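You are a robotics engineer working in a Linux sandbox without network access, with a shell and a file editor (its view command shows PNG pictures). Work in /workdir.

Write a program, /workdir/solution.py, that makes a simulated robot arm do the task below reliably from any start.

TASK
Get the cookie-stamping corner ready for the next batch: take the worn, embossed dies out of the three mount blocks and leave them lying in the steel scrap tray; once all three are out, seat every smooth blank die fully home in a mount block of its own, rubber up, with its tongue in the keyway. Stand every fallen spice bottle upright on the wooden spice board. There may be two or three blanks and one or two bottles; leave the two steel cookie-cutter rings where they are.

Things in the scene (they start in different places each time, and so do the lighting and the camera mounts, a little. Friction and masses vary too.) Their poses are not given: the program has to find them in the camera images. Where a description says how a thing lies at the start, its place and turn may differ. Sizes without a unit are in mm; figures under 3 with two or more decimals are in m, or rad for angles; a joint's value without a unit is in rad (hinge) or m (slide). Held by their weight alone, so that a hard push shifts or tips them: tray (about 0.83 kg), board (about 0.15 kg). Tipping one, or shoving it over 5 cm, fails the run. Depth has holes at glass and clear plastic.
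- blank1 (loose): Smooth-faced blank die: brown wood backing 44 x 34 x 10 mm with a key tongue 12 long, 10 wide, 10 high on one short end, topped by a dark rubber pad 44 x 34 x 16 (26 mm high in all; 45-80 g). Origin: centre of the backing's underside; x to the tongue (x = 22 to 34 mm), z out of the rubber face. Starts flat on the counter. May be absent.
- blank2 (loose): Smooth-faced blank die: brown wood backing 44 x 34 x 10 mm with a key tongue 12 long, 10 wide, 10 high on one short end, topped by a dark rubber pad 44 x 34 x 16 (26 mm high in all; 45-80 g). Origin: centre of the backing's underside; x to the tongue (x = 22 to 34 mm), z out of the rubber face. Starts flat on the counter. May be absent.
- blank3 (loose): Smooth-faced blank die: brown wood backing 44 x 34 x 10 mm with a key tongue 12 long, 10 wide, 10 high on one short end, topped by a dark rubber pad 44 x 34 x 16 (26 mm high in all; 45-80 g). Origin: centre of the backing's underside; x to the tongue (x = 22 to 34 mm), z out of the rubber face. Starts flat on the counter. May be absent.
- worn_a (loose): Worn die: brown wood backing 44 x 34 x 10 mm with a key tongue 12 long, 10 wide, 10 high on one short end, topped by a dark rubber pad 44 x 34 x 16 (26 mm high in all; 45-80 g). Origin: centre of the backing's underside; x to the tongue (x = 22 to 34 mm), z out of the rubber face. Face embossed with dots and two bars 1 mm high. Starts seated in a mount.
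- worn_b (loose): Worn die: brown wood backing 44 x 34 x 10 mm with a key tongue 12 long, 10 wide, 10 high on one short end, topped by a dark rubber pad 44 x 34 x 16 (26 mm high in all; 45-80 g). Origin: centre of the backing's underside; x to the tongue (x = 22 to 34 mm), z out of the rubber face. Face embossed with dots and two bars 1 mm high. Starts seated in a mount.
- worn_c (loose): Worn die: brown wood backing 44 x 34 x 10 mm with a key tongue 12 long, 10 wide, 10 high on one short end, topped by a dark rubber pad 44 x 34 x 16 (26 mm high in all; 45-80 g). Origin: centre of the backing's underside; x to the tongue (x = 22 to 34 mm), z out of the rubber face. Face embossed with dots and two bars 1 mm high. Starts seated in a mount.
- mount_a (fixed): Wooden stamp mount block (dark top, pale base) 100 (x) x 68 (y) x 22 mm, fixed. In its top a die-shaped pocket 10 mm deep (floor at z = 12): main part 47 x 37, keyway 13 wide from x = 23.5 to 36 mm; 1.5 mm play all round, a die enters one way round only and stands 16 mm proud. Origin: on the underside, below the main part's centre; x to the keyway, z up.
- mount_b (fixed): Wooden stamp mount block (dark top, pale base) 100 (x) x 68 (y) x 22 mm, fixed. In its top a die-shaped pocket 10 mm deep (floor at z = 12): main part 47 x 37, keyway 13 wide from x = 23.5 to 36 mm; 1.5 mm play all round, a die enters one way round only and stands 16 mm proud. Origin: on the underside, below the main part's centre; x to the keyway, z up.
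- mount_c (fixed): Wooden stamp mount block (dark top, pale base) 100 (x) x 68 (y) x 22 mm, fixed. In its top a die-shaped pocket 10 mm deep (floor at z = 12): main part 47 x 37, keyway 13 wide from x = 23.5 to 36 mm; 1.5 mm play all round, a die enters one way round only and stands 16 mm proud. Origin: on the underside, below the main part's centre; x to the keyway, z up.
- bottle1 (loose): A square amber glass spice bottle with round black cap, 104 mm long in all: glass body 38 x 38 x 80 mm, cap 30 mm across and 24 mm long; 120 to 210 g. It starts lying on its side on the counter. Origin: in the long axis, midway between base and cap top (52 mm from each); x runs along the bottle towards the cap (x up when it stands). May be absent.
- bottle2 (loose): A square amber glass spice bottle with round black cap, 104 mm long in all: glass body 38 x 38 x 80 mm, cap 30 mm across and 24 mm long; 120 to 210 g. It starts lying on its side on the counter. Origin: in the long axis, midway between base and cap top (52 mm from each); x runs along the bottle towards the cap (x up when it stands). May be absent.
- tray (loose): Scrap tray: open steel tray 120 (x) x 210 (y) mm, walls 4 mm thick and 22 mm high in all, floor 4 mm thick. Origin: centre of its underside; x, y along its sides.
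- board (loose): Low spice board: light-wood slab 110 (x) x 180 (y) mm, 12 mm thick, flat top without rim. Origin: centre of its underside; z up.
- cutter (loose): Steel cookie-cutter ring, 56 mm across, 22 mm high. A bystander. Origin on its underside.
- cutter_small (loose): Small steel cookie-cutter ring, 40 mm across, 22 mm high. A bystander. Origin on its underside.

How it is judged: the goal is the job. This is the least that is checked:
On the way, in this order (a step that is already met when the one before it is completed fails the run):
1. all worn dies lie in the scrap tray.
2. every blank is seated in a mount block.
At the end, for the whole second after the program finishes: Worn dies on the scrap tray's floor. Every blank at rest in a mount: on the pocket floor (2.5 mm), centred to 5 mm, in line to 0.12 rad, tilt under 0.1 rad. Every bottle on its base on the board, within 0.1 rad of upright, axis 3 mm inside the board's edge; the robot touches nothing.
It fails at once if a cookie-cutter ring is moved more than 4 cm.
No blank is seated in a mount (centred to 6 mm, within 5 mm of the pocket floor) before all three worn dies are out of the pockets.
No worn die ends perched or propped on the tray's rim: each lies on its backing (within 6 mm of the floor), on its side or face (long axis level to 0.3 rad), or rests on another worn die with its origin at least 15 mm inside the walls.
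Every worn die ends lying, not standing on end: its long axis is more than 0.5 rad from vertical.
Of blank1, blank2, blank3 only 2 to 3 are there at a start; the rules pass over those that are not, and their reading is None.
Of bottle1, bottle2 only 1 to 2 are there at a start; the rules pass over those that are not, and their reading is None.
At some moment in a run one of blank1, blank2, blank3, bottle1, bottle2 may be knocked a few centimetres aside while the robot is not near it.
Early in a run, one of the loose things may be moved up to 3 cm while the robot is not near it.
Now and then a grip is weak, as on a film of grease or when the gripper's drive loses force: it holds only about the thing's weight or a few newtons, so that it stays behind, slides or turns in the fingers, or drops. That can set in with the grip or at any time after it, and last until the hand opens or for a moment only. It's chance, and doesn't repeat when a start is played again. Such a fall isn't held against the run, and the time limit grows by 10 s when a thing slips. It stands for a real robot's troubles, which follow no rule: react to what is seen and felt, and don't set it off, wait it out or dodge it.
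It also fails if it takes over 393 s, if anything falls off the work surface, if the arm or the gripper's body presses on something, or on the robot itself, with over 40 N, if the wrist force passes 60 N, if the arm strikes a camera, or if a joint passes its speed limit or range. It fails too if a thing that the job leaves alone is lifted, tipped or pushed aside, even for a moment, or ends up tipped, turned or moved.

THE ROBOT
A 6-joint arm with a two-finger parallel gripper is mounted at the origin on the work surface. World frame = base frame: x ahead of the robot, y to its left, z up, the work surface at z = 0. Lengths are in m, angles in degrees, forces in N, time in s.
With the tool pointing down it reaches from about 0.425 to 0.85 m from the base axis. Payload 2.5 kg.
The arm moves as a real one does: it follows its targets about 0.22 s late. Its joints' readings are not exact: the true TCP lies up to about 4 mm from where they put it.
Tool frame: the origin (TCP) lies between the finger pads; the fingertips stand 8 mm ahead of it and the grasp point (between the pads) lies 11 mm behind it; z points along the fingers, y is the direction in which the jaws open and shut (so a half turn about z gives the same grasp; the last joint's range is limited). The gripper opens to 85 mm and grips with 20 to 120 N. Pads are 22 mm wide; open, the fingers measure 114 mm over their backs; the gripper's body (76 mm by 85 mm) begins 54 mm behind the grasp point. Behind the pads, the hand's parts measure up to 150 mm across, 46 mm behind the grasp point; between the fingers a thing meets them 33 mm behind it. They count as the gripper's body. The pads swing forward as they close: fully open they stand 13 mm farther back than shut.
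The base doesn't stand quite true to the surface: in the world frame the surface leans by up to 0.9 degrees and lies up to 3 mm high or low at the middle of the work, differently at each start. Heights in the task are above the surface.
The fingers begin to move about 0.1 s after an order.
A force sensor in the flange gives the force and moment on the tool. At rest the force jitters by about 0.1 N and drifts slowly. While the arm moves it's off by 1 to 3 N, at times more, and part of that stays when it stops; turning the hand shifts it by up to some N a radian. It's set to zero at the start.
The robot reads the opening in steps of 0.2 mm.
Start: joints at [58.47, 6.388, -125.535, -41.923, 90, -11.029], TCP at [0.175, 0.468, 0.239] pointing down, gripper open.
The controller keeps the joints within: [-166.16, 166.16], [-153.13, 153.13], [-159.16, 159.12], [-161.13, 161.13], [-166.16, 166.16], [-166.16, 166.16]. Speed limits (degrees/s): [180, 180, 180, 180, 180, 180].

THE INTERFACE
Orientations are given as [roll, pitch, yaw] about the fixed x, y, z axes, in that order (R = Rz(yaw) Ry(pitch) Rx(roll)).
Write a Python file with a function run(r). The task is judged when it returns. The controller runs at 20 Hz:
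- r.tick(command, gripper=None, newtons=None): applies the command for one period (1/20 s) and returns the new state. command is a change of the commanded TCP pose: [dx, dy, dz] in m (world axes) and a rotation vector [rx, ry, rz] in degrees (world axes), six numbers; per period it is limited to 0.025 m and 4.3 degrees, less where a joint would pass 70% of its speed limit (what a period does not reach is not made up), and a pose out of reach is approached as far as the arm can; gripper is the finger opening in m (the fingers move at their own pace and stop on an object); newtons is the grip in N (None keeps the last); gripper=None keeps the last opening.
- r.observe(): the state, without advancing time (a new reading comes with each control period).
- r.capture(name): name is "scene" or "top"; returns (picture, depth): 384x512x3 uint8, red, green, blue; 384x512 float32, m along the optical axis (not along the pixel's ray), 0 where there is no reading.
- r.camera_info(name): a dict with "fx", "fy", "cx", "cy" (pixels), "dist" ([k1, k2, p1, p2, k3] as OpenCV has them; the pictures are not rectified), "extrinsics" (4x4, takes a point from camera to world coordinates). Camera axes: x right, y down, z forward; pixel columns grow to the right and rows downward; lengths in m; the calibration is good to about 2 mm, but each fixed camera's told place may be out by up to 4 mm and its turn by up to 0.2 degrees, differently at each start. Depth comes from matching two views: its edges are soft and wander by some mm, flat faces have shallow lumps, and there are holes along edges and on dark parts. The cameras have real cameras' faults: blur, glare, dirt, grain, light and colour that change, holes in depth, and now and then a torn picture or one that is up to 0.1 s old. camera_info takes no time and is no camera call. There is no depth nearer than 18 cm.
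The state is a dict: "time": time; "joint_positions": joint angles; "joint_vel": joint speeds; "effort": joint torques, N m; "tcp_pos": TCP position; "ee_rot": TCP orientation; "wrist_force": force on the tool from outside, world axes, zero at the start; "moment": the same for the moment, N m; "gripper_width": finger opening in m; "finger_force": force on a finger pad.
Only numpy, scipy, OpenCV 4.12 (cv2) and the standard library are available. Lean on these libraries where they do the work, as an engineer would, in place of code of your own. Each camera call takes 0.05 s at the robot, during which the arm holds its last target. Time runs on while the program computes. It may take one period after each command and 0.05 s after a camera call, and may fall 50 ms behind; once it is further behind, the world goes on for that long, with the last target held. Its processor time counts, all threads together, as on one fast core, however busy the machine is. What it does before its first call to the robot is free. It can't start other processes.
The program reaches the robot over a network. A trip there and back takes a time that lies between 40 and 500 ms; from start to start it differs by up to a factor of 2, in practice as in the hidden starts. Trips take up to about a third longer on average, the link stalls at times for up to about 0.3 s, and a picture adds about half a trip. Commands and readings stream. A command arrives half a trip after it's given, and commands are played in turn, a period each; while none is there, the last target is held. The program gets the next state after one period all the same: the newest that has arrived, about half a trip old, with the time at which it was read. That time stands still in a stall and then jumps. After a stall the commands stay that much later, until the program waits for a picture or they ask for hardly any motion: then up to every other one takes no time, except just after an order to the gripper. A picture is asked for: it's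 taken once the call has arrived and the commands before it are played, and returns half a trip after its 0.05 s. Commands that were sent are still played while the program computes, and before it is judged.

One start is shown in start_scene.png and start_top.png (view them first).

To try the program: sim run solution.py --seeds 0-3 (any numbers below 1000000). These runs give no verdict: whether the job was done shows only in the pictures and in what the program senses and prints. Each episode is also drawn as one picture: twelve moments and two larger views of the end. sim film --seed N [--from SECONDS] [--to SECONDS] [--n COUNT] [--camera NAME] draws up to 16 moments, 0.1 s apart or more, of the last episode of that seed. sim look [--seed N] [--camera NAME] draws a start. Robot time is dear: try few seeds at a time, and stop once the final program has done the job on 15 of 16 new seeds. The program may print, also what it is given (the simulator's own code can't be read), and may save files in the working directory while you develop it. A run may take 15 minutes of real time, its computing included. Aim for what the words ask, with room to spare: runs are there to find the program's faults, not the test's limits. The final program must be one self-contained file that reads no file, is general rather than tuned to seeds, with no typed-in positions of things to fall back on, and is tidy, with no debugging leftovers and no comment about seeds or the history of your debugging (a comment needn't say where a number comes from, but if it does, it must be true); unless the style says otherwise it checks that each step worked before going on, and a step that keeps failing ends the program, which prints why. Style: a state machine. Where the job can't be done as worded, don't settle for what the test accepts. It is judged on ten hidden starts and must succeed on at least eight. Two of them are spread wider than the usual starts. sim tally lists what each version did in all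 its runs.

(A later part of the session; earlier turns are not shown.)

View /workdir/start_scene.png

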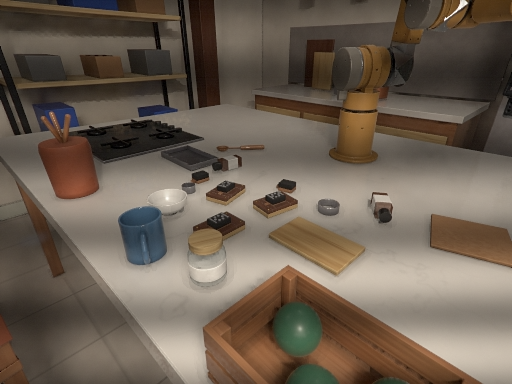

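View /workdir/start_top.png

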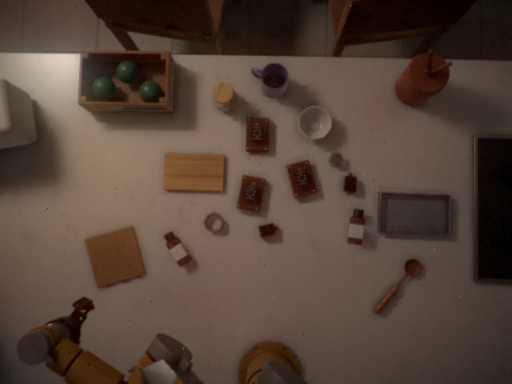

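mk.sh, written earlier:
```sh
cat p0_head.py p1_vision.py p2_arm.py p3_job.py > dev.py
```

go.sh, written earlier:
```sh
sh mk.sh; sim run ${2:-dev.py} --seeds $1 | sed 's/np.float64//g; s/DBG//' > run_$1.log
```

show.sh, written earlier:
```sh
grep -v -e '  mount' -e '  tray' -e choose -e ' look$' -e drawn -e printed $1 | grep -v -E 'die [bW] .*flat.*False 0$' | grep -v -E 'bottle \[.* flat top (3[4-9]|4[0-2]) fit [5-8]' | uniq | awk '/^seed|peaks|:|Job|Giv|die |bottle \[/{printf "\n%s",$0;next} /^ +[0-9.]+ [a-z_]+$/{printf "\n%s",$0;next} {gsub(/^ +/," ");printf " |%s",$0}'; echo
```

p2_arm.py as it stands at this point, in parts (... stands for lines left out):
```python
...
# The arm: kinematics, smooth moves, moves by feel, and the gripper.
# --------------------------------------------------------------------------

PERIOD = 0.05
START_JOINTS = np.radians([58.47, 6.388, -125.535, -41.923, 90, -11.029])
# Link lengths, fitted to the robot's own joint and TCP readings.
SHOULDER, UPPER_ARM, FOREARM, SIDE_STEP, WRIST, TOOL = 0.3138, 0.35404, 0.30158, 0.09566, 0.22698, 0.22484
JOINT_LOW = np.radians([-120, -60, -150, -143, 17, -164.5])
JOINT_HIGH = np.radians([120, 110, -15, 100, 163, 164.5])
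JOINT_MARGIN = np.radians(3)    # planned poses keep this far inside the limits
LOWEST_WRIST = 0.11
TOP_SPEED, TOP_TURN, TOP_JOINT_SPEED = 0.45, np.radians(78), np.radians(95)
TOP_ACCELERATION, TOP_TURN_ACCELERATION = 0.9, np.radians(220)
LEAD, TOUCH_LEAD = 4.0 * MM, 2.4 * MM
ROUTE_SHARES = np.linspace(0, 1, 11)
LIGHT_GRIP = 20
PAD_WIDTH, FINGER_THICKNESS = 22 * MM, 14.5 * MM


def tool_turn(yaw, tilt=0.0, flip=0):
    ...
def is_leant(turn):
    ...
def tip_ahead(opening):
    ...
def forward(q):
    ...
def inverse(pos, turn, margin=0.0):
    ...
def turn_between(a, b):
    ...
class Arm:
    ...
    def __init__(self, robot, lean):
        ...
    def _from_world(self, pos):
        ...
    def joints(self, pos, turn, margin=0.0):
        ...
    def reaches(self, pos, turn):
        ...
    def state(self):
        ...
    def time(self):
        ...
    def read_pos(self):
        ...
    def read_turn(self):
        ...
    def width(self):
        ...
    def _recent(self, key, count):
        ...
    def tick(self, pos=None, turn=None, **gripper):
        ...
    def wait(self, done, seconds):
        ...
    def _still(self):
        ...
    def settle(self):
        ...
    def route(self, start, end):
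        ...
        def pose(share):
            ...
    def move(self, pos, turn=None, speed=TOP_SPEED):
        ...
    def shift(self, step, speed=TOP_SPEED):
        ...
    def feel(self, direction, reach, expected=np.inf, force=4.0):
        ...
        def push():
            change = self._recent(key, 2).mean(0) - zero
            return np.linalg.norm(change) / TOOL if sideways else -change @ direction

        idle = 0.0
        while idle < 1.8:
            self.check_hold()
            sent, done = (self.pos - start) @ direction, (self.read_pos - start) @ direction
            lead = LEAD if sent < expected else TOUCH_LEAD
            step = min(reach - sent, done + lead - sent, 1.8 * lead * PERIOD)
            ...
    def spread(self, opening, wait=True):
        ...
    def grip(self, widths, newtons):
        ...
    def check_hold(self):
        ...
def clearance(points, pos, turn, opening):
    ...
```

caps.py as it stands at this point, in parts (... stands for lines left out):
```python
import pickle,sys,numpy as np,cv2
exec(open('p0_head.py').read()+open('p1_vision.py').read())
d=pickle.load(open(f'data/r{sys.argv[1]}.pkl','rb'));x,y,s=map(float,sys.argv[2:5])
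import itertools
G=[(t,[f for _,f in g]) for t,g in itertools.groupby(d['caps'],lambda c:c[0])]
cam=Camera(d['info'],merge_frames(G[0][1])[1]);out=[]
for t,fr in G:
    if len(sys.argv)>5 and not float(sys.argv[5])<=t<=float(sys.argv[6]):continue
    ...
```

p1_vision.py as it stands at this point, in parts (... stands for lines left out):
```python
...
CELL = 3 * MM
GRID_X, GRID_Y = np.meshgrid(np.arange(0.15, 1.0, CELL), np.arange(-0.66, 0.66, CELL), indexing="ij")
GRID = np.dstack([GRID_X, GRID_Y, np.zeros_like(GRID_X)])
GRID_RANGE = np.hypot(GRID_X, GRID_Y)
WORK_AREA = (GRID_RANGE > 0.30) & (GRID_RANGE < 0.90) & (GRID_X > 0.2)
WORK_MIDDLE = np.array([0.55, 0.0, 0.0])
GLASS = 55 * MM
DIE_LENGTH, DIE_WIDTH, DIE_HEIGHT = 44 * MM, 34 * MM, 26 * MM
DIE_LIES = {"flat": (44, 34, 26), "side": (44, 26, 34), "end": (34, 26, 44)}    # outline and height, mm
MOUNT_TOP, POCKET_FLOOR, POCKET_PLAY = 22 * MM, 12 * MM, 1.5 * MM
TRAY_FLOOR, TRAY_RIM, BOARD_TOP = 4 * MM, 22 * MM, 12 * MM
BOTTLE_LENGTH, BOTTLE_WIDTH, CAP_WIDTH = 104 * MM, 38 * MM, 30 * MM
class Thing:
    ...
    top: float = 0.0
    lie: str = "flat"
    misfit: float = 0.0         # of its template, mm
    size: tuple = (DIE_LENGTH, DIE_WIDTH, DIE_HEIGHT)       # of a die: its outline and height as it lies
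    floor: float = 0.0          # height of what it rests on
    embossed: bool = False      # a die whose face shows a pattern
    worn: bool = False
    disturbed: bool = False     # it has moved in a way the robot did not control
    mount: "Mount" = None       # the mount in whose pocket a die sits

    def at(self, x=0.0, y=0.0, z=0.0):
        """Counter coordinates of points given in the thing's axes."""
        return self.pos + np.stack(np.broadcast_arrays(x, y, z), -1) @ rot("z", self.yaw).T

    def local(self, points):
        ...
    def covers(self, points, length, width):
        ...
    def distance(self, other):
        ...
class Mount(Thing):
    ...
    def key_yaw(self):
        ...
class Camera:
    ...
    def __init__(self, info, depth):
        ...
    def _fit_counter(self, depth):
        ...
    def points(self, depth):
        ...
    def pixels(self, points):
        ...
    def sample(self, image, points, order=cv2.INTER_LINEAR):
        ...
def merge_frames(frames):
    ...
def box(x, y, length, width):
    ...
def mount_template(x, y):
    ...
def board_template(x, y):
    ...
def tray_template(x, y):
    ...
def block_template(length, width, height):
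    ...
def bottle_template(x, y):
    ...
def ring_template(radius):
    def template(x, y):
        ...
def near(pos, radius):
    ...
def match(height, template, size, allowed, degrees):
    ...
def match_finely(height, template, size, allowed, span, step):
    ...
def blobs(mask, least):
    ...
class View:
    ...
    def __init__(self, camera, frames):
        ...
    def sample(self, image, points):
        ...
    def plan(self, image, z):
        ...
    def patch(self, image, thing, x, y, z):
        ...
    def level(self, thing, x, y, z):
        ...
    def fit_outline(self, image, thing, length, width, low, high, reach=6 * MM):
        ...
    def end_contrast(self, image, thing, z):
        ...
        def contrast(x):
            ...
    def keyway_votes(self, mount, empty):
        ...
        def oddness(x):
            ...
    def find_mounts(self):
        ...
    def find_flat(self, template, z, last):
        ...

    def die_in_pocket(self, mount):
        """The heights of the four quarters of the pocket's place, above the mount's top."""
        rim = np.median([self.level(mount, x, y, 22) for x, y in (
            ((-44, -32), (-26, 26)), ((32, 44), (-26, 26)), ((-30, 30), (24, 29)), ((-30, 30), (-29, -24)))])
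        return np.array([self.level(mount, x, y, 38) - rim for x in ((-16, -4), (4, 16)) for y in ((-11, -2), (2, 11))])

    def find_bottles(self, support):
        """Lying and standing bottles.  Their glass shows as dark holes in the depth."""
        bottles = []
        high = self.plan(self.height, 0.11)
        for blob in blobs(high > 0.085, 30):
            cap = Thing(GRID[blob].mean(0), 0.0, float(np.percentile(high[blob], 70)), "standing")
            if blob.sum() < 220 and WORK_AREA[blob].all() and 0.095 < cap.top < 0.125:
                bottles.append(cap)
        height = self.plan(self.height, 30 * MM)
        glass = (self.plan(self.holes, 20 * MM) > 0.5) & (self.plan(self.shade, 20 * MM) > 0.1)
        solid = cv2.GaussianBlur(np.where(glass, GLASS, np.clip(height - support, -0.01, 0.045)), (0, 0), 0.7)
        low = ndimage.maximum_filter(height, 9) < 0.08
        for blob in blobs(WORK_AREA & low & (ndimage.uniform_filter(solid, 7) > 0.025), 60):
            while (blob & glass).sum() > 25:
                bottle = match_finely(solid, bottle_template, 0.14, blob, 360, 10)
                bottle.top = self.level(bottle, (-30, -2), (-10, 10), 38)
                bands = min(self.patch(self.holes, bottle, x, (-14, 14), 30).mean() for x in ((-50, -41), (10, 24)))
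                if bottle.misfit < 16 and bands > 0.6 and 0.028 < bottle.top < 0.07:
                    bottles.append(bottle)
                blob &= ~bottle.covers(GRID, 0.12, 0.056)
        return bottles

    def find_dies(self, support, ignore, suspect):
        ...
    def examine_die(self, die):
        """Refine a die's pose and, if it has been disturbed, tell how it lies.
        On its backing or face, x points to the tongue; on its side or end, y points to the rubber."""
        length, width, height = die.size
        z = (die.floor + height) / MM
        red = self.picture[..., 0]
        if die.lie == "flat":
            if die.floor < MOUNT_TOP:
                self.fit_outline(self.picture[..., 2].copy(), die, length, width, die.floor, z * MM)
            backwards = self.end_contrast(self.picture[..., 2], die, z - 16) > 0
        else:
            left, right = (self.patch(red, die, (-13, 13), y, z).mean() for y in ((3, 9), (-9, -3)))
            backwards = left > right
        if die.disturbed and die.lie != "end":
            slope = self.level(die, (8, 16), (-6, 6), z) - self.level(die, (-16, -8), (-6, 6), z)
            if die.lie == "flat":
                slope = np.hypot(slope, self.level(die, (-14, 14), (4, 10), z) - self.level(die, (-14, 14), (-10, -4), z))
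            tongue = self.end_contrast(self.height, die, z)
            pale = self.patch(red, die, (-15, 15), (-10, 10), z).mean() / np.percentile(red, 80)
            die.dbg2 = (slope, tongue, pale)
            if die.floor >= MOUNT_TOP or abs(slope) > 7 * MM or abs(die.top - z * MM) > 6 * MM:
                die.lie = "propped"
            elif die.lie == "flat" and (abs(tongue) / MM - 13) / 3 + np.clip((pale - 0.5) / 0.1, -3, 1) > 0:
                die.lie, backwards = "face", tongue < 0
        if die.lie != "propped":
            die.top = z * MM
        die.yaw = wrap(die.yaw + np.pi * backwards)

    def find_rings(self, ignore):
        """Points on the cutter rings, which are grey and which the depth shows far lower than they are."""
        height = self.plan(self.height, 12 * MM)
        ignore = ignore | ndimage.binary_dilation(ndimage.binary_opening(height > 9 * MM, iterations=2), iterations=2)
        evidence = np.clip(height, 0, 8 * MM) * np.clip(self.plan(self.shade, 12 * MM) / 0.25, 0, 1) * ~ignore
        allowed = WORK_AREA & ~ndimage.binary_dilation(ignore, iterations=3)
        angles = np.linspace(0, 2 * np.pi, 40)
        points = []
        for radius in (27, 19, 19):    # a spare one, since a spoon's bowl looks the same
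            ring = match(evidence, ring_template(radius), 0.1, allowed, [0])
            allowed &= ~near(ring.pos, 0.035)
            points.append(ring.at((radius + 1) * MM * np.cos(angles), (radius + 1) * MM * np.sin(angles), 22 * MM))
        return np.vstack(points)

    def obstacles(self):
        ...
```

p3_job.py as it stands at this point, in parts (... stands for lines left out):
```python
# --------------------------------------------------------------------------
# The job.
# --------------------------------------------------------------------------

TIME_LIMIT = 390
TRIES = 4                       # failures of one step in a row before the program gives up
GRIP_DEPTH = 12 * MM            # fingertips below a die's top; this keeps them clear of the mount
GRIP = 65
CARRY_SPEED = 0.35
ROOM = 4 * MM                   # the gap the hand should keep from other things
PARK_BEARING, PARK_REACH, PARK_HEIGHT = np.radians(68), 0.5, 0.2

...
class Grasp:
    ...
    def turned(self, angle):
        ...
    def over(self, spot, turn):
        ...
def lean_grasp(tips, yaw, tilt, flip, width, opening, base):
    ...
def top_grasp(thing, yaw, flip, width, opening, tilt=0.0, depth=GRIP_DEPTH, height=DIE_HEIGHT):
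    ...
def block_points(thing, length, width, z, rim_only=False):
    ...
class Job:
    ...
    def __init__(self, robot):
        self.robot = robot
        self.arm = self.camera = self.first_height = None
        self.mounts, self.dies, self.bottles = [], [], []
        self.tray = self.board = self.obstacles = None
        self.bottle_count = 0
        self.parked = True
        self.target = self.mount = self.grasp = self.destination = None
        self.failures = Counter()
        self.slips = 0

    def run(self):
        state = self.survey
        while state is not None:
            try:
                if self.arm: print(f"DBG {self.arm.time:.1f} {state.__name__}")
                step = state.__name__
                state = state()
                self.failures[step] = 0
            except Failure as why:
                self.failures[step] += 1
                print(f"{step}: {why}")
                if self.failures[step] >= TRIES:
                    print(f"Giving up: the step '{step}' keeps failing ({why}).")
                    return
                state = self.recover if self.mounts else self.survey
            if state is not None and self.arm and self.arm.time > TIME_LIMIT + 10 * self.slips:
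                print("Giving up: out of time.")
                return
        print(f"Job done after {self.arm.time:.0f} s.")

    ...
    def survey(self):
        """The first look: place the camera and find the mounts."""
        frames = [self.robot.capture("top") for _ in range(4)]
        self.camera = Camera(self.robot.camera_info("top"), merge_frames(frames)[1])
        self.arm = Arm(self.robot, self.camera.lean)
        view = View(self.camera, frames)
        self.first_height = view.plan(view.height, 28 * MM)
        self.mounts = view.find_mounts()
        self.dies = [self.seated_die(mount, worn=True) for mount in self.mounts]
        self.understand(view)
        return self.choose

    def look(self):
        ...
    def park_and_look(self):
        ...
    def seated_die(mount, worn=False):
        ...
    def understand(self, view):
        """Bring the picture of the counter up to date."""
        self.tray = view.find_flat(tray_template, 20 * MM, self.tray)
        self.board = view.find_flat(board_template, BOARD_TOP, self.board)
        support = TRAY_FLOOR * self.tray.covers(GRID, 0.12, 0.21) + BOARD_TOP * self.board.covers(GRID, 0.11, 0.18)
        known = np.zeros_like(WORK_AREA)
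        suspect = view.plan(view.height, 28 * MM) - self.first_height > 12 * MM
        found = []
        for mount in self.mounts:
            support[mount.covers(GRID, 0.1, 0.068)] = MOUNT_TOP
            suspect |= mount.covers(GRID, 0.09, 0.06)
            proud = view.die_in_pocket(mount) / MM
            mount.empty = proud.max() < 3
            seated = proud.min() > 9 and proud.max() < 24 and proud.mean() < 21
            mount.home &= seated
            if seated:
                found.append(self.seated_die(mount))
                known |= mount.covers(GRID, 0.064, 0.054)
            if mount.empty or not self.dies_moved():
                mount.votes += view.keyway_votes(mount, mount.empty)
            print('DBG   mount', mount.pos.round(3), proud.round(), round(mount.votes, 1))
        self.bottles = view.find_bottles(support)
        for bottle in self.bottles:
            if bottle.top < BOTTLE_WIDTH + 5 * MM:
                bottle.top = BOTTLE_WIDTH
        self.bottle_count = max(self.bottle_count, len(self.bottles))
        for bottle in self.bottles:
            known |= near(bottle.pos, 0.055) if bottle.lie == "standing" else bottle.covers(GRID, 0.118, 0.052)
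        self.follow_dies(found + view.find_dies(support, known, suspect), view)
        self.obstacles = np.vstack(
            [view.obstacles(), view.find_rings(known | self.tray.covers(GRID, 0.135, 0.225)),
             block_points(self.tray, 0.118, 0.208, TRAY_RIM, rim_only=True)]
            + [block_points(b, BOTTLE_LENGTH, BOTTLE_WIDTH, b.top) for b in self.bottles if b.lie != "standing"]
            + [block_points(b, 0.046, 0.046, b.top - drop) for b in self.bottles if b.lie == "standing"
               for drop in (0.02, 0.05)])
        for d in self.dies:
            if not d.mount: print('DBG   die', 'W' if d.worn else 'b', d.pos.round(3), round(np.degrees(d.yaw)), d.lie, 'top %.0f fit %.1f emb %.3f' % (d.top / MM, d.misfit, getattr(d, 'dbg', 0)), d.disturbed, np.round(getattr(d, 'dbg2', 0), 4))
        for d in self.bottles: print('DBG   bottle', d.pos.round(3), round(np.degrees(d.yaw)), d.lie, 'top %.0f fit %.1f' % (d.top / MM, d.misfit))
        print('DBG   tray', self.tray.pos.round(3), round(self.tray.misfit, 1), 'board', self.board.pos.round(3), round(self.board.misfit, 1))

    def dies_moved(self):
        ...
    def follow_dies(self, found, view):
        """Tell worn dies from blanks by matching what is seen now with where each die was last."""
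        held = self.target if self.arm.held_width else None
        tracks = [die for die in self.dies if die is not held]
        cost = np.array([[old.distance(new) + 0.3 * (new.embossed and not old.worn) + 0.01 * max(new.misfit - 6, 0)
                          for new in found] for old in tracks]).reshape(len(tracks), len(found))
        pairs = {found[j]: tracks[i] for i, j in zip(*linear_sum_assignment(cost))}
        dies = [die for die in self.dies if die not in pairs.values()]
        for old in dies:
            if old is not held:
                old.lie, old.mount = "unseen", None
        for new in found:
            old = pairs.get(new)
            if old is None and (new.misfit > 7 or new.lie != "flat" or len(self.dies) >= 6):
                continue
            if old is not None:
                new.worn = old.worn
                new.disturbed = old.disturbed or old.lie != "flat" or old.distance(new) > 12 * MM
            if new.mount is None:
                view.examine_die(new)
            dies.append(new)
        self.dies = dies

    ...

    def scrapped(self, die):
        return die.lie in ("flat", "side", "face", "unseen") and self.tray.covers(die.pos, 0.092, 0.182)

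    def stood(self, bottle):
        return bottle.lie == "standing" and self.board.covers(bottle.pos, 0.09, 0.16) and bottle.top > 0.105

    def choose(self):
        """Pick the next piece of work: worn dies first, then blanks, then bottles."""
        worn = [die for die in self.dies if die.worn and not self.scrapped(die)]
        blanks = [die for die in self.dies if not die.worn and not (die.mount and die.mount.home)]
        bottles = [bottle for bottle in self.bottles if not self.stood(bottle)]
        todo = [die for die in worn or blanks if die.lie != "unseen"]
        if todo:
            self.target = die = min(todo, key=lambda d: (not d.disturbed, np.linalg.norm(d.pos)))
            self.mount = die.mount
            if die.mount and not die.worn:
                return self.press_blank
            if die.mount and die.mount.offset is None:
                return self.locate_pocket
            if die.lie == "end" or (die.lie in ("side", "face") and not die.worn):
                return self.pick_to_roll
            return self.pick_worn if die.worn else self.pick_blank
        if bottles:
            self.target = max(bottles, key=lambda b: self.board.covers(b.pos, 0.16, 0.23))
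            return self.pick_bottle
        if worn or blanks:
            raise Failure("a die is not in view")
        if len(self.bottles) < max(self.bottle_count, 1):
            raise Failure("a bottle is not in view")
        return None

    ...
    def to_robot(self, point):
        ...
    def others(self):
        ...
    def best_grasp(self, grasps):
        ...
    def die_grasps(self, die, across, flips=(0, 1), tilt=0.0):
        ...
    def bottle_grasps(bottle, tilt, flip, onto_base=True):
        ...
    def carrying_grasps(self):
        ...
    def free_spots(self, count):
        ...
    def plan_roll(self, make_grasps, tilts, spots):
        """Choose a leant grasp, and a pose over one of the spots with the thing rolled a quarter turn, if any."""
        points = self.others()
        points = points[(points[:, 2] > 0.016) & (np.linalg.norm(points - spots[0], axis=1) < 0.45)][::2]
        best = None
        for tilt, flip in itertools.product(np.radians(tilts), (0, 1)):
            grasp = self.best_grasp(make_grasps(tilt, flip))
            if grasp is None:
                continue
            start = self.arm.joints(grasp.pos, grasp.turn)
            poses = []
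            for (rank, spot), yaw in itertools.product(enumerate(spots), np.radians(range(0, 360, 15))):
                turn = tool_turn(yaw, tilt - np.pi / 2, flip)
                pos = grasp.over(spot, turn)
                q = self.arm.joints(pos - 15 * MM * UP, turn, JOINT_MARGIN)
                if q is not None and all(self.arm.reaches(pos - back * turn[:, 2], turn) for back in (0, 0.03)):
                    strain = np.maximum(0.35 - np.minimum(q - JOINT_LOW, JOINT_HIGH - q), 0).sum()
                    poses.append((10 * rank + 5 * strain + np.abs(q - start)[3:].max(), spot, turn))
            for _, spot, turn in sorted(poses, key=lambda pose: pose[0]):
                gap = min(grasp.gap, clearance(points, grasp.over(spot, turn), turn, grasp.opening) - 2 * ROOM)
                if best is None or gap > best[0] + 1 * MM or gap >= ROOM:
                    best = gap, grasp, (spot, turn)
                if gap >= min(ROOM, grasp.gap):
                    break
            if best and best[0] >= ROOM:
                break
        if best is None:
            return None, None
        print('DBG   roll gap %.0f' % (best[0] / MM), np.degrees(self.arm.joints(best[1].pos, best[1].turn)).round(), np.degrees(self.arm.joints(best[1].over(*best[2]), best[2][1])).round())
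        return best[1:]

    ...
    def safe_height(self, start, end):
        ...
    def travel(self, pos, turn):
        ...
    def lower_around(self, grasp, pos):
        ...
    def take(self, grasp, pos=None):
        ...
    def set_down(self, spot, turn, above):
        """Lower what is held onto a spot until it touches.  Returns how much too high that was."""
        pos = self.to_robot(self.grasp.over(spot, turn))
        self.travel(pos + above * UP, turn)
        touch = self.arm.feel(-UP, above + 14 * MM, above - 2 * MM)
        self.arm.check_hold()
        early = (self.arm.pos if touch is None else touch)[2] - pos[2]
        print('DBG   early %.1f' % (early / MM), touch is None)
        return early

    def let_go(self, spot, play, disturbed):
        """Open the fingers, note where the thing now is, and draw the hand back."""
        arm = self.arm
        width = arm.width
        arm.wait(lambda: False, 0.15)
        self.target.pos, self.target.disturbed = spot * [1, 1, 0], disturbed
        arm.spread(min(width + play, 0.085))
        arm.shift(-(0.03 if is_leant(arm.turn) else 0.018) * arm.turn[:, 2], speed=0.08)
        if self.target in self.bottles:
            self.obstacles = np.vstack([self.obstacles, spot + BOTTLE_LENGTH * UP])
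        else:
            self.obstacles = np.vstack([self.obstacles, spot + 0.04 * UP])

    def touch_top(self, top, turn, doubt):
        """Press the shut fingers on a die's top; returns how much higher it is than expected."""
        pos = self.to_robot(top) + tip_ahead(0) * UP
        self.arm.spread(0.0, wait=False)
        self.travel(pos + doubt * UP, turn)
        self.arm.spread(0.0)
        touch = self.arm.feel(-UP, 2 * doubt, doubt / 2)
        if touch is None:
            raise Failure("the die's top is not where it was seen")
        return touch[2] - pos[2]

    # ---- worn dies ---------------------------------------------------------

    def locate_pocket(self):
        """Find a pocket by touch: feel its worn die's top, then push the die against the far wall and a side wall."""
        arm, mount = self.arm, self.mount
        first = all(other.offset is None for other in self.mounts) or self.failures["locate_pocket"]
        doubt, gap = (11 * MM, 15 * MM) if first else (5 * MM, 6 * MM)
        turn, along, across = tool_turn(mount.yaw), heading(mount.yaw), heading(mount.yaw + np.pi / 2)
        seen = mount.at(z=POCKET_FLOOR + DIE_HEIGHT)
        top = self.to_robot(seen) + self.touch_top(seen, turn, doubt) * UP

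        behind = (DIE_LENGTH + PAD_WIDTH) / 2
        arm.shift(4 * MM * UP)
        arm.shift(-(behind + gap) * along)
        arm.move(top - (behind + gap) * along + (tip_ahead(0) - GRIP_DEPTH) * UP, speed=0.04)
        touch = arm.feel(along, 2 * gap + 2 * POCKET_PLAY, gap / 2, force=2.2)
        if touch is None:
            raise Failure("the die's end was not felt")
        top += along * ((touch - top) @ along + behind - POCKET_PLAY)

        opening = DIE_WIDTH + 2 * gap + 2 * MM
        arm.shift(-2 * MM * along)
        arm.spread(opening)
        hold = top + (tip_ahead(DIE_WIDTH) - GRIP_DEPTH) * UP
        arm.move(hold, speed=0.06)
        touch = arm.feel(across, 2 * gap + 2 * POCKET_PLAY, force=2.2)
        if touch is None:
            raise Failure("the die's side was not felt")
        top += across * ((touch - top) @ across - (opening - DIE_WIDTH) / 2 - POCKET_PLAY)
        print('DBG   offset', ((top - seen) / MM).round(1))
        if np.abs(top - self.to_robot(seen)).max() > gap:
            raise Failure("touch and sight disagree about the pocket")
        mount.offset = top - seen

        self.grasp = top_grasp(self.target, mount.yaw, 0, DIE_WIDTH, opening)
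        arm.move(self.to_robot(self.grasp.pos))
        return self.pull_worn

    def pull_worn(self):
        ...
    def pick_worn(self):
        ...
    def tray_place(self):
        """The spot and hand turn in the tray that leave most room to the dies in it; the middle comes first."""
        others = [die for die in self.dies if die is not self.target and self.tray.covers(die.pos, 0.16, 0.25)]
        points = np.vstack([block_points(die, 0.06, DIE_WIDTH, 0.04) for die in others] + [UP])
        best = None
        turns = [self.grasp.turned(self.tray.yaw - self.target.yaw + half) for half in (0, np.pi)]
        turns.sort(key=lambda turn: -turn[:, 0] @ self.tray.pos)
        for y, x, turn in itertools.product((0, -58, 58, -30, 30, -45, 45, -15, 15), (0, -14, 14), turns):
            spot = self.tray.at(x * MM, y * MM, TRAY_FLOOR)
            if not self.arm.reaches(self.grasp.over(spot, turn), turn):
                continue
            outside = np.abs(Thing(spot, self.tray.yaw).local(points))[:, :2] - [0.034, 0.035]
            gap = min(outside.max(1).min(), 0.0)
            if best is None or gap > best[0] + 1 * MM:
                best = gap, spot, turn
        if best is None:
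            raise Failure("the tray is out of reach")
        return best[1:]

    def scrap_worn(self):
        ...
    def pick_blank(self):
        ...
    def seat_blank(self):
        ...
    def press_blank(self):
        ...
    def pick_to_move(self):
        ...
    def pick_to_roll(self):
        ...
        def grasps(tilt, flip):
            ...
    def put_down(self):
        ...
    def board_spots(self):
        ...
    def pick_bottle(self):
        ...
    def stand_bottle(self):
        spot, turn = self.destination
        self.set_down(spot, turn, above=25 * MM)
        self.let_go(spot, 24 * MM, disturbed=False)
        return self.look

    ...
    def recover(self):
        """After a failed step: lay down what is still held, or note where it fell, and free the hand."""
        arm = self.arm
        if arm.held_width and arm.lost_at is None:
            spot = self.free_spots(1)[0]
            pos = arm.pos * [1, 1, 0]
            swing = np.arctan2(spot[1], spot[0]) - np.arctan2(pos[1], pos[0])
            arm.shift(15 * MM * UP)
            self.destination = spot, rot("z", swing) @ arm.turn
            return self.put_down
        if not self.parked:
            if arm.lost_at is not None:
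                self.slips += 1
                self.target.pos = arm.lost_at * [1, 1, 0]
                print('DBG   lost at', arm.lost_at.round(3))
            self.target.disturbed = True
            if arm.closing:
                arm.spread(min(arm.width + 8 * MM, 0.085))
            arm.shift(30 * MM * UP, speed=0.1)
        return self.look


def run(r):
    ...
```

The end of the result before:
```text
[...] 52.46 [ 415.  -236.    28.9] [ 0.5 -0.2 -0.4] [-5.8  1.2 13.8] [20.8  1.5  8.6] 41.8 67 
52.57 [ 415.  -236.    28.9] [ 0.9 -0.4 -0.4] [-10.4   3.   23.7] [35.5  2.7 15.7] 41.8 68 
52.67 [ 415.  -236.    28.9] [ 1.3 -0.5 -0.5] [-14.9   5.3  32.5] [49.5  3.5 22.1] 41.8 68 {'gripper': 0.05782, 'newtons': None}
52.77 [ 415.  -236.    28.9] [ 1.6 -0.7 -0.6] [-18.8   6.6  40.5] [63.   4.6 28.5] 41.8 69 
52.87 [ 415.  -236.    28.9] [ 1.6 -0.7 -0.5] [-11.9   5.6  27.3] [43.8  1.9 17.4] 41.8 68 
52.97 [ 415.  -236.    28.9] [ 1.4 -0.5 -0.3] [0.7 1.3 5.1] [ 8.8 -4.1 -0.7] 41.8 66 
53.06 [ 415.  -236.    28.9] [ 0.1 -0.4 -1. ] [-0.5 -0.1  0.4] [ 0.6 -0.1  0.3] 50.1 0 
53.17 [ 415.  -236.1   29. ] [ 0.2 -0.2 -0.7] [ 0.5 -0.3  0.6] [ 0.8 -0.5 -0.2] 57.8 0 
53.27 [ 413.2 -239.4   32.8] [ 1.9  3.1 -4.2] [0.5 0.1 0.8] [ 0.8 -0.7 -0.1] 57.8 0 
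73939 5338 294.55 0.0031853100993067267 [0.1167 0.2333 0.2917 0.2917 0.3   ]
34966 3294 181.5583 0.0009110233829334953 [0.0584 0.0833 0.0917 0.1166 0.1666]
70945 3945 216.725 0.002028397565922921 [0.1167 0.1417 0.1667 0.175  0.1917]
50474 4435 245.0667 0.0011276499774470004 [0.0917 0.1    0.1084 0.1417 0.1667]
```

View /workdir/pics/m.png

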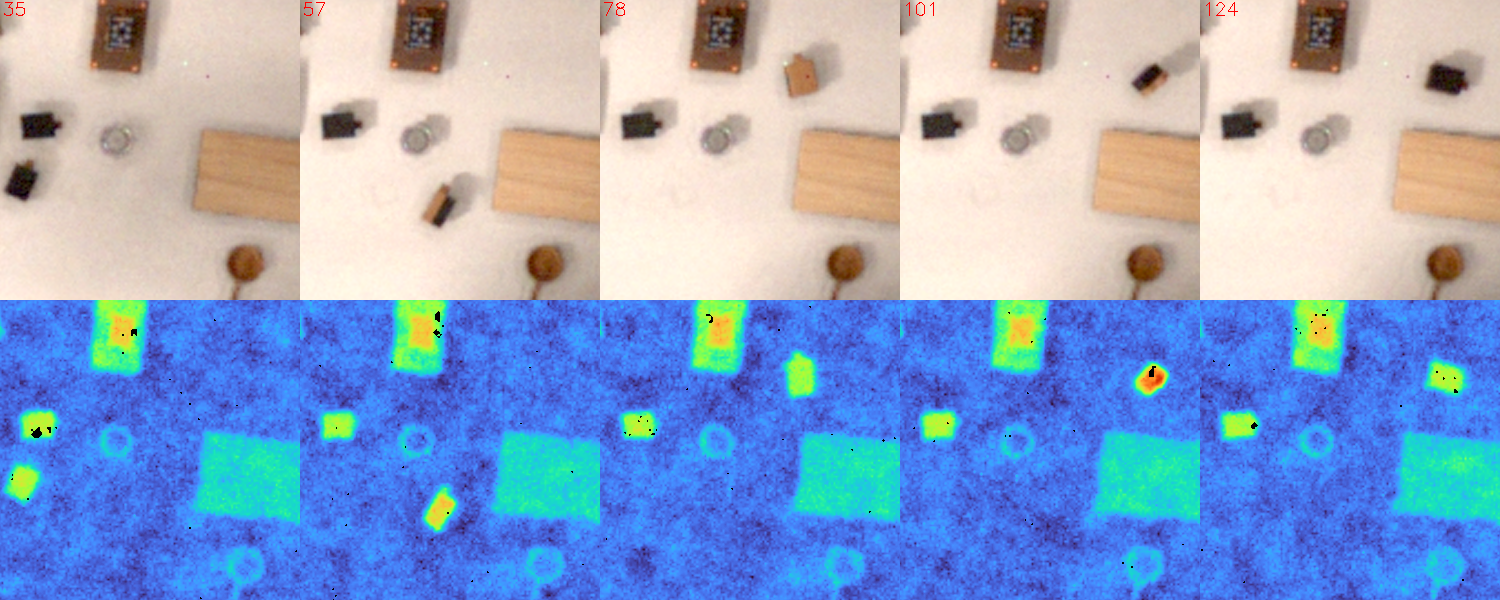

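```bash
cd /workdir; python3 - <<'E'
s=open('p2_arm.py').read()
s=s.replace("[-120, -60, -150,","[-120, -60, -152,").replace("LEAD, TOUCH_LEAD = 4.0 * MM","LEAD, TOUCH_LEAD = 3.6 * MM").replace("1.8 * lead * PERIOD","2 * lead * PERIOD")
open('p2_arm.py','w').write(s)

s=open('p1_vision.py').read()
s=s.replace("    disturbed: bool = False     # it has moved in a way the robot did not control\n","    doubt: int = 0              # looks still due at how it lies, after a move that the robot did not control\n").replace("if die.disturbed and","if die.doubt and").replace("if it has been disturbed, tell","if that is in doubt, tell")
s=s.replace('''    def find_bottles(self, support):
        """Lying and standing bottles.  Their glass shows as dark holes in the depth."""''','''    def find_bottles(self, support, clutter):
        """Lying bottles, whose glass shows as dark holes in the depth, and standing ones clear of the tall clutter."""''').replace("WORK_AREA[blob].all() and 0.095","(WORK_AREA & ~clutter)[blob].all() and 0.095")
s=s.replace('''            allowed &= ~near(ring.pos, 0.035)
''','''            allowed &= ~near(ring.pos, 0.035)
            print('DBG   ring', radius, ring.pos.round(3), round(ring.misfit, 2))
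''')
open('p1_vision.py','w').write(s)

s=open('p3_job.py').read()
s=s.replace("TIME_LIMIT = 390\n","TIME_LIMIT = 450                 # the time allowed, with ample allowance for slips\n").replace("TIME_LIMIT + 10 * self.slips","TIME_LIMIT").replace("        self.slips = 0\n","").replace("                self.slips += 1\n","")
s=s.replace("self.arm = self.camera = self.first_height = None","self.arm = self.camera = self.first_height = self.clutter = None")
s=s.replace('''        self.mounts = view.find_mounts()
''','''        self.clutter = view.plan(view.height, 0.11) > 0.06
        self.mounts = view.find_mounts()
''').replace("view.find_bottles(support)","view.find_bottles(support, self.clutter)")
s=s.replace('''            seated = proud.min() > 9 and proud.max() < 24 and proud.mean() < 21
''','''            trusted = mount.home or mount.offset is None
            seated = 9 < proud.mean() < 23 if trusted else proud.min() > 9 and proud.max() < 24 and proud.mean() < 21
''')
s=s.replace('''                new.disturbed = old.disturbed or old.lie != "flat" or old.distance(new) > 12 * MM
''','''                moved = old.lie != "flat" or old.distance(new) > 12 * MM or (old.mount and not new.mount and old.mount.covers(new.pos, 0.1, 0.068))
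                new.doubt = DOUBT - 1 if moved else max(old.doubt - 1, 0)
''').replace(" or (old.mount and not new.mount and old.mount.covers(new.pos, 0.1, 0.068))"," or new.floor >= MOUNT_TOP")
s=s.replace("TRIES = 4 ","DOUBT = 3\nTRIES = 4 ").replace("not d.disturbed,","not d.doubt,").replace("d.disturbed","d.doubt > 0").replace("self.target.pos, self.target.disturbed = spot * [1, 1, 0], disturbed","self.target.pos, self.target.doubt = spot * [1, 1, 0], DOUBT * disturbed").replace("self.target.disturbed = True","self.target.doubt = DOUBT")
s=s.replace('''            self.target = die = min(todo, key=lambda d: (not d.doubt, np.linalg.norm(d.pos)))
''','''            self.target = die = min(todo, key=self.urgency)
''')
s=s.replace('''    def choose(self):''','''    def urgency(self, die):
        """Dies that have strayed come first, then those with room to work; nearer before farther."""
        room = self.probe_room(die.mount)[0] if die.mount and die.mount.offset is None else np.inf
        return not die.doubt, -min(room, 3 * ROOM), np.linalg.norm(die.pos)

    def choose(self):''')
s=s.replace('''    def locate_pocket(self):''','''    def probe_margins(self):
        """How far off a pocket's height may be, and the gap to leave around its die: wide until one has been felt."""
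        blind = all(mount.offset is None for mount in self.mounts) or self.failures["locate_pocket"]
        return (11 * MM, 15 * MM) if blind else (5 * MM, 6 * MM)

    def probe_room(self, mount):
        """The room the hand has while it feels for a pocket, and the better side to push the die to."""
        gap = self.probe_margins()[1]
        points = self.obstacles[~mount.covers(self.obstacles, 0.106, 0.074)]
        turn, z = tool_turn(mount.yaw), POCKET_FLOOR + DIE_HEIGHT - GRIP_DEPTH + tip_ahead(0)
        behind = clearance(points, mount.at(-(DIE_LENGTH + PAD_WIDTH) / 2 - gap, 0, z), turn, 0.0)
        beside, side = max((clearance(points, mount.at(0, side * (gap + 3 * MM), z), turn, DIE_WIDTH + 2 * gap), side)
                           for side in (1, -1))
        return min(behind, beside), side

    def locate_pocket(self):''')
s=s.replace('''        first = all(other.offset is None for other in self.mounts) or self.failures["locate_pocket"]
        doubt, gap = (11 * MM, 15 * MM) if first else (5 * MM, 6 * MM)
        turn, along, across = tool_turn(mount.yaw), heading(mount.yaw), heading(mount.yaw + np.pi / 2)
''','''        spread, gap = self.probe_margins()
        print('DBG   room %.0f %d' % (self.probe_room(mount)[0] / MM, self.probe_room(mount)[1]))
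        turn, along = tool_turn(mount.yaw), heading(mount.yaw)
        across = heading(mount.yaw + np.pi / 2) * self.probe_room(mount)[1]
''').replace("self.touch_top(seen, turn, doubt)","self.touch_top(seen, turn, spread)")
s=s.replace("def touch_top(self, top, turn, doubt):","def touch_top(self, top, turn, spread):").replace("pos + doubt * UP","pos + spread * UP").replace("2 * doubt, doubt / 2","2 * spread, spread / 2")
s=s.replace("above + 14 * MM, above - 2 * MM)","above + 14 * MM, above - (10 if is_leant(turn) else 2) * MM)").replace("self.set_down(spot, turn, above=25 * MM)","self.set_down(spot, turn, above=32 * MM)")
s=s.replace('''        if best is None:
            return None, None
''','''        if best is None:
            return None, None
        if best[0] < 0 and getattr(self.best_grasp(self.carrying_grasps()), "gap", -1) > best[1].gap + ROOM:
            return None, None
''')
open('p3_job.py','w').write(s)
E
cat > p8_drop.py <<'E'
_tick=Arm.tick;_rg=np.random.default_rng();_S=dict(n=0,left=0,fuse=None,total=0)
def tick(a,pos=None,turn=None,**g):
    S=_S
    if not a.held_width:S['fuse']=None;S['left']=0
    elif S['fuse'] is None:S['fuse']=_rg.integers(5,35) if _rg.random()<.45 and S['total']<4 else -1
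    elif S['fuse']>0 and pos is not None and np.linalg.norm((pos-a.pos)[:2])>.001:
        S['fuse']-=1
        if S['fuse']==0:S['left']=4;S['total']+=1;g=dict(gripper=a.held_width+.006);print('DBG   DROP',a.pos.round(3))
    elif S['left']:
        S['left']-=1
        if not S['left']:g=dict(gripper=0.0)
    _tick(a,pos,turn,**g)
Arm.tick=tick
E
sed -i "s/-e '  tray'/-e '  tray' -e '  ring' /; s/-e choose/-e ' choose\$'/" show.sh
sh mk.sh; cat dev.py p8_drop.py > devdrop.py; (sh go.sh 11-12 devdrop.py & sh go.sh 13-14 devdrop.py; wait); sh show.sh run_11-12.log; sh show.sh run_13-14.log; cat run_1?-1?.log | grep '  ring' | awk '{print $2,$NF}' | sort | uniq -c | awk '{printf "%s:%s(%s) ",$2,$3,$1}'
```

```text

seed 11: ran (221.42 s, 13.73 s of it while the program computed)
  peaks (forces smoothed over 0.04 s; joint_speed as a share of its limit): {'wrist_N': 48.13, 'joint_speed': 0.44}
       bottle [0.378 0.318 0.   ] 2 flat top 38 fit 10.9
     1.8 locate_pocket | room 21 -1 | offset [ 2.5  1.7 -3.5]
     23.2 pull_worn | dm [-0.16  0.67 -0.08]
     25.8 scrap_worn | DROP [ 0.55  -0.222  0.079]
    scrap_worn: the thing slipped out of the fingers
     29.0 recover | lost at [ 0.525 -0.269  0.079]
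       die b [0.441 0.188 0.   ] 77 flat top 26 fit 4.7 emb 0.012 True [1.000e-04 5.500e-03 3.767e-01]
       die W [ 0.538 -0.24   0.   ] -7 flat top 30 fit 4.1 emb 0.084 True [ 3.000e-04 -2.600e-03  4.025e-01]
       bottle [0.378 0.321 0.   ] 4 flat top 38 fit 9.8
     31.7 locate_pocket | room 14 -1 | offset [ 3.1  1.8 -3.3]
     48.8 pull_worn | dm [-0.12  1.46  0.05]
     51.0 scrap_worn | DROP [ 0.619 -0.115  0.08 ]
    scrap_worn: the thing slipped out of the fingers
     53.5 recover | lost at [ 0.591 -0.198  0.08 ]
       die b [0.441 0.188 0.   ] 77 flat top 26 fit 4.5 emb 0.021 True [2.000e-04 9.800e-03 3.675e-01]
       die W [ 0.538 -0.24   0.   ] -6 flat top 30 fit 3.6 emb 0.067 True [ 0.0008 -0.0044  0.3365]
       die W [ 0.612 -0.132  0.   ] 1 flat top 26 fit 6.1 emb 0.078 True [0.0012 0.0034 0.3669]
     56.1 pick_worn | width 32.0 force 64
     66.1 scrap_worn | DROP [ 0.533 -0.307  0.07 ]
    scrap_worn: the thing slipped out of the fingers
     68.4 recover | lost at [ 0.514 -0.333  0.07 ]
       die W [ 0.522 -0.313  0.   ] -11 flat top 30 fit 5.5 emb 0.064 True [ 0.0021 -0.005   0.3025]
     71.0 locate_pocket | room 22 -1 | offset [ 2.8  2.1 -3.2]
     88.1 pull_worn | dm [ 0.01 -0.    0.  ]
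     90.5 scrap_worn | early 28.2 False
       die W [ 0.522 -0.313  0.   ] -12 flat top 30 fit 4.6 emb 0.078 True [ 0.0025 -0.0048  0.3499] | early 28.4 False
       die W [ 0.531 -0.27   0.   ] -15 side top 38 fit 5.9 emb 0.132 True [-0.003  -0.0058  0.3829]
     110.4 pick_blank | gaps [((48.6), 50), ((39.5), 60)] | squeeze 43.4 | width 32.0 force 64
     127.5 seat_blank | seat 0 0 early 0.0 False
       die W [ 0.531 -0.27   0.   ] -15 side top 38 fit 5.5 emb 0.132 True [-0.0021 -0.0072  0.3795]
     139.6 pick_blank | gaps [((43.5), 50), ((48.8), 60)] | squeeze 43.4 | width 32.0 force 64
     157.5 seat_blank | seat 0 0 early 0.2 False
       die W [ 0.531 -0.27   0.   ] -15 side top 38 fit 5.5 emb 0.190 True [-0.0017 -0.0069  0.4803]
       bottle [0.378 0.321 0.   ] 4 flat top 38 fit 9.2
     169.5 pick_blank | gaps [((31.6), 50), ((18.4), 60)] | squeeze 43.4 | width 32.0 force 64
     186.3 seat_blank | seat 0 0 early 0.3 False
       die W [ 0.531 -0.27   0.   ] -15 side top 38 fit 5.6 emb 0.148 True [ 3.00e-04 -7.90e-03  4.06e-01]
     198.8 pick_bottle | roll gap 6 [  23.   41. -105.  -23.  102.   18.] [ 43.  67. -86. -67.  35.  86.] | width 36.9 force 67
     210.7 stand_bottle | DROP [0.559 0.404 0.128]
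    stand_bottle: the thing slipped out of the fingers
     214.1 recover | lost at [0.569 0.408 0.126]
       die W [ 0.531 -0.27   0.   ] -15 side top 38 fit 5.8 emb 0.167 True [-0.0038 -0.0069  0.4569]
       bottle [0.55  0.402 0.   ] 0 standing top 116 fit 0.0
    Job done after 218 s.
    peaks [(44, 28)] | id 6228 maxF at 214.9583
seed 12: ran (267.92 s, 14.59 s of it while the program computed)
  peaks (forces smoothed over 0.04 s; joint_speed as a share of its limit): {'wrist_N': 33.1, 'joint_speed': 0.51}
     1.6 locate_pocket | room 14 1 | offset [-2.7 -1.1  0.8]
     20.9 pull_worn | dm [ 0.15  0.73 -0.07]
     23.3 scrap_worn | early 1.3 False
       die b [0.502 0.108 0.   ] -162 flat top 26 fit 4.3 emb 0.009 True [ 0.0014 -0.0042  0.2142]
     34.0 locate_pocket | room 20 1 | offset [-1.9 -0.7  0.9]
     50.2 pull_worn | dm [ 0.45  1.33 -0.03]
     52.3 scrap_worn | early 1.2 False
       die b [0.502 0.108 0.   ] -162 flat top 26 fit 4.1 emb 0.012 True [ 0.0021 -0.0041  0.2131]
     62.6 locate_pocket | room 20 -1 | offset [-2.4 -1.1  0.1]
     80.0 pull_worn | dm [-0.09  0.93 -0.1 ]
     82.1 scrap_worn | early -8.3 False
       die W [ 0.485 -0.458  0.   ] -5 flat top 30 fit 4.0 emb 0.073 True [0.004  0.0008 0.2333]
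     95.7 pick_blank | gaps [((17.2), 50), ((43.3), 60)] | squeeze 43.4 | width 32.0 force 64
     112.5 seat_blank | seat 0 0 early -0.6 False
       die W [ 0.486 -0.458  0.   ] -5 flat top 30 fit 4.4 emb 0.082 True [0.0044 0.0011 0.2336]
     123.2 pick_blank | gaps [None, ((20.0), 60)]
     123.2 pick_to_move | width 32.0 force 64
     133.1 put_down
    put_down: the thing slipped out of the fingers
     133.6 recover | lost at [0.5   0.107 0.036]
       die b [0.505 0.101 0.   ] -162 flat top 26 fit 4.6 emb 0.011 True [ 0.0024 -0.0058  0.214 ]
     136.6 pick_blank | gaps [None, ((25.3), 60)]
     136.6 pick_to_move | width 32.0 force 64
     145.9 put_down | early 0.8 False
       die b [0.478 0.086 0.   ] 54 flat top 26 fit 4.6 emb 0.011 True [0.0023 0.0087 0.213 ]
     157.8 pick_blank | gaps [((25.4), 50), ((20.2), 60)] | squeeze 43.4 | width 32.0 force 64
     174.0 seat_blank | DROP [0.5   0.07  0.066]
    seat_blank: the thing slipped out of the fingers
     176.0 recover | lost at [0.527 0.05  0.066]
       die b [0.502 0.081 0.   ] 37 flat top 26 fit 3.9 emb 0.010 True [0.0008 0.0054 0.2107]
     179.2 pick_blank | gaps [((4.7), 43), ((28.3), 60)] | squeeze 43.4 | width 32.0 force 64
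     195.4 seat_blank | DROP [0.57  0.014 0.068]
    seat_blank: the thing slipped out of the fingers
     197.6 recover | lost at [0.571 0.012 0.066]
     200.9 press_blank | proud -0.0
     212.0 pick_bottle | roll gap 11 [ -41.   47. -132.  -77.   57.  -67.] [   3.   48.  -97.  -22.  136. -132.] | width 37.1 force 66
     225.0 stand_bottle | early 0.8 False
       bottle [0.533 0.279 0.   ] 0 standing top 112 fit 0.0
     240.2 pick_bottle | roll gap 5 [ 31.  43. -99. -18.  96.   9.] [ -11.   67. -126. -110.  145.  -82.] | width 36.9 force 67
     250.7 stand_bottle | early 9.3 False
       bottle [0.533 0.28  0.   ] 0 standing top 113 fit 0.0
       bottle [0.541 0.186 0.   ] 0 standing top 112 fit 0.0
    Job done after 264 s.
    peaks [(75, 28), (209, 32)] | id 81573 maxF at 209.625 |2 run

seed 13: ran (305.92 s, 16.82 s of it while the program computed)
  peaks (forces smoothed over 0.04 s; joint_speed as a share of its limit): {'wrist_N': 27.66, 'joint_speed': 0.53}
     1.7 locate_pocket | room 25 -1 | offset [-4.5  0.4 -1.8]
     21.5 pull_worn | dm [-0.08  1.08 -0.1 ]
     24.4 scrap_worn | early 0.4 False
     35.5 locate_pocket | room 20 1 | offset [-4.4  1.2 -1.7]
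     52.8 pull_worn | dm [ 0.02  0.04 -0.01]
     55.2 scrap_worn | DROP [0.699 0.085 0.08 ]
    scrap_worn: the thing slipped out of the fingers
     58.3 recover | lost at [0.694 0.161 0.081]
       die b [0.475 0.011 0.   ] -174 flat top 26 fit 3.9 emb 0.018 True [ 0.001  -0.0061  0.172 ]
       die W [0.718 0.068 0.   ] 81 flat top 26 fit 3.6 emb 0.113 True [0.0026 0.0013 0.3207]
     61.1 pick_worn | width 32.0 force 64
     71.6 scrap_worn | early 0.6 False
       die b [0.475 0.011 0.   ] -174 flat top 26 fit 3.8 emb 0.018 True [ 0.0006 -0.0066  0.1707]
     84.0 locate_pocket | room 8 -1 | offset [-4.8  0.3 -1.5]
     100.7 pull_worn | dm [ 0.08  0.63 -0.  ]
     102.8 scrap_worn | early 2.9 False
     113.5 pick_blank | gaps [((56.8), 50), ((34.5), 60)] | squeeze 43.4 | width 32.1 force 64
     129.8 seat_blank | seat 0 0 early -1.1 False
     141.8 pick_blank | gaps [((28.5), 50), ((-1.1), 53)] | width 32.1 force 64
     151.7 seat_blank | seat 0 0 early -0.5 False
     164.2 pick_blank | gaps [((24.6), 50), ((23.6), 60)] | squeeze 43.4 | width 32.1 force 64
     180.5 seat_blank | DROP [ 0.572 -0.069  0.069]
    seat_blank: the thing slipped out of the fingers
     183.1 recover | lost at [ 0.592 -0.053  0.067]
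       die b [ 0.579 -0.075  0.   ] 165 side top 34 fit 5.9 emb 0.239 True [0.0032 0.0012 0.3927]
     186.5 pick_to_roll | roll gap 3 [ -33.   51. -112.  -55.  132.   65.] [  -4.   48. -110.  -44.   51.  125.] | width 42.2 force 65
     198.2 put_down | DROP [ 0.535 -0.081  0.125]
    put_down: the thing slipped out of the fingers
     200.9 recover | lost at [ 0.522 -0.08   0.124]
       die b [ 0.528 -0.057  0.   ] 157 side top 34 fit 5.3 emb 0.202 True [0.0022 0.0041 0.3531]
     204.1 pick_to_roll | roll gap 5 [ -35.   52. -128.  -76.  134.   72.] [  -1.   63. -127. -101.   45.   89.] | width 41.8 force 65
     215.8 put_down | early 3.9 False
       die b [ 0.49  -0.075  0.   ] -2 flat top 26 fit 4.4 emb 0.019 True [ 0.0009 -0.0079  0.1606]
     227.5 pick_blank | gaps [((29.6), 50), ((31.8), 60)] | squeeze 43.5 | width 32.1 force 64
     243.8 seat_blank | seat 0 0 early -0.5 False
     254.7 pick_bottle | roll gap 6 [  22.   39. -111.  -28.  105.   21.] [ -23.   67. -108.  -97.   36.   76.] | width 37.1 force 66
     267.7 stand_bottle | DROP [0.453 0.206 0.129]
    stand_bottle: the thing slipped out of the fingers
     271.4 recover | lost at [0.491 0.148 0.13 ]
     274.1 pick_bottle | roll gap 20 [  1.  47. -92. -16. 103.  19.] [ -23.   69. -108.  -98.   36.   76.] | width 37.1 force 67
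     286.9 stand_bottle | early 1.1 False
       bottle [ 0.513 -0.31   0.   ] 0 standing top 115 fit 0.0
    Job done after 302 s.
    peaks [] | id 91479 maxF at 96.45
seed 14: ran (297.85 s, 13.96 s of it while the program computed)
  peaks (forces smoothed over 0.04 s; joint_speed as a share of its limit): {'wrist_N': 30.98, 'joint_speed': 0.53}
     2.0 locate_pocket | room 23 -1 | offset [ 0.4 -0.7 -0.5]
     24.5 pull_worn | dm [0.09 0.74 0.07]
     27.1 scrap_worn | early 0.2 False
     38.5 locate_pocket | room 17 -1 | offset [-0.2 -1.8 -0.8]
     56.7 pull_worn | dm [-0.02 -0.01 -0.  ]
     59.3 scrap_worn
    scrap_worn: the thing slipped out of the fingers
     61.4 recover | lost at [0.685 0.047 0.047]
     64.2 pick_worn | width 32.0 force 64
     75.0 scrap_worn | early 0.4 False
     86.6 locate_pocket | room 21 -1 | offset [ 0.8 -1.3 -1. ]
     104.8 pull_worn | dm [ 0.37  1.32 -0.09]
     107.1 scrap_worn | early 0.5 False
     118.6 pick_blank | gaps [((55.5), 50), ((54.6), 60)] | squeeze 43.4 | width 33.5 force 15
     136.3 seat_blank | seat 0 0 early -3.1 False
     151.0 pick_blank | gaps [((36.7), 50), ((6.0), 60)] | squeeze 43.4 | width 32.0 force 64
     168.6 seat_blank | seat 0 0 early -0.1 False
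     182.0 press_blank | proud 0.0
     193.9 pick_blank | gaps [((13.3), 50), ((39.4), 60)] | squeeze 43.4 | width 32.0 force 64
     212.2 seat_blank | DROP [0.507 0.227 0.068]
    seat_blank: the thing slipped out of the fingers
     214.3 recover | lost at [0.548 0.198 0.068]
       die b [0.496 0.233 0.   ] 84 flat top 26 fit 3.7 emb 0.024 True [0.002  0.0088 0.2362]
     217.9 pick_blank | gaps [((13.3), 50), ((39.5), 60)] | squeeze 43.4 | width 32.0 force 64
     235.4 seat_blank | seat 0 0 early 0.0 False
     247.7 pick_bottle | roll gap 4 [ 31.  45. -95. -16.  97.  11.] [ 34.  63. -88. -55.  35.  98.] | width 36.9 force 67
     259.6 stand_bottle | DROP [0.381 0.368 0.129]
    stand_bottle: the thing slipped out of the fingers
     262.6 recover | lost at [0.414 0.364 0.13 ]
       bottle [0.426 0.378 0.   ] 30 flat top 38 fit 9.0
     266.0 pick_bottle | roll gap 5 [ 32.  52. -80.  -7.  91.   2.] [   2.   63. -104.  -80.  145.  -87.] | width 37.1 force 65
     278.7 stand_bottle | early 4.3 False
       bottle [0.607 0.296 0.   ] 0 standing top 114 fit 0.0
    Job done after 294 s.
    peaks [(52, 30), (100, 32)] | id 91560 maxF at 100.0333 |2 run
19:1.58(1) 19:1.59(1) 19:1.63(1) 19:1.69(1) 19:1.71(1) 19:1.72(2) 19:1.74(1) 19:1.76(1) 19:1.78(2) 19:1.84(1) 19:1.85(1) 19:1.88(1) 19:1.9(1) 19:1.91(1) 19:1.93(1) 19:1.97(1) 19:2.01(1) 19:2.04(2) 19:2.1(2) 19:2.14(1) 19:2.18(1) 19:2.19(1) 19:2.22(3) 19:2.27(2) 19:2.28(1) 19:2.29(1) 19:2.3(3) 19:2.31(1) 19:2.33(1) 19:2.35(2) 19:2.37(1) 19:2.39(1) 19:2.4(1) 19:2.41(2) 19:2.43(1) 19:2.44(2) 19:2.45(3) 19:2.46(3) 19:2.47(2) 19:2.48(2) 19:2.51(1) 19:2.54(1) 19:2.55(3) 19:2.56(2) 19:2.59(3) 19:2.6(1) 19:2.61(1) 19:2.64(3) 19:2.66(1) 19:2.67(3) 19:2.68(1) 19:2.69(2) 19:2.7(1) 19:2.73(1) 19:2.74(2) 19:2.75(1) 19:2.78(1) 19:2.81(2) 19:2.87(2) 19:2.88(1) 19:3.04(1) 19:3.08(1) 19:3.18(1) 27:1.61(1) 27:1.67(1) 27:1.79(1) 27:1.8(1) 27:1.81(1) 27:1.83(1) 27:1.84(2) 27:1.85(1) 27:1.86(1) 27:1.88(1) 27:1.91(4) 27:1.93(1) 27:1.94(1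) 27:1.96(1) 27:2.01(1) 27:2.03(1) 27:2.04(1) 27:2.05(2) 27:2.09(2) 27:2.11(1) 27:2.12(1) 27:2.16(1) 27:2.18(1) 27:2.19(1) 27:2.23(2) 27:2.3(1) 27:2.31(1) 27:2.32(1) 27:2.33(1) 27:2.38(1) 27:2.41(1) 27:2.47(1) 27:2.57(1) 27:2.58(1) 27:2.59(1) 27:2.65(1) 27:2.66(1) 27:2.68(2) 27:2.75(1)
```

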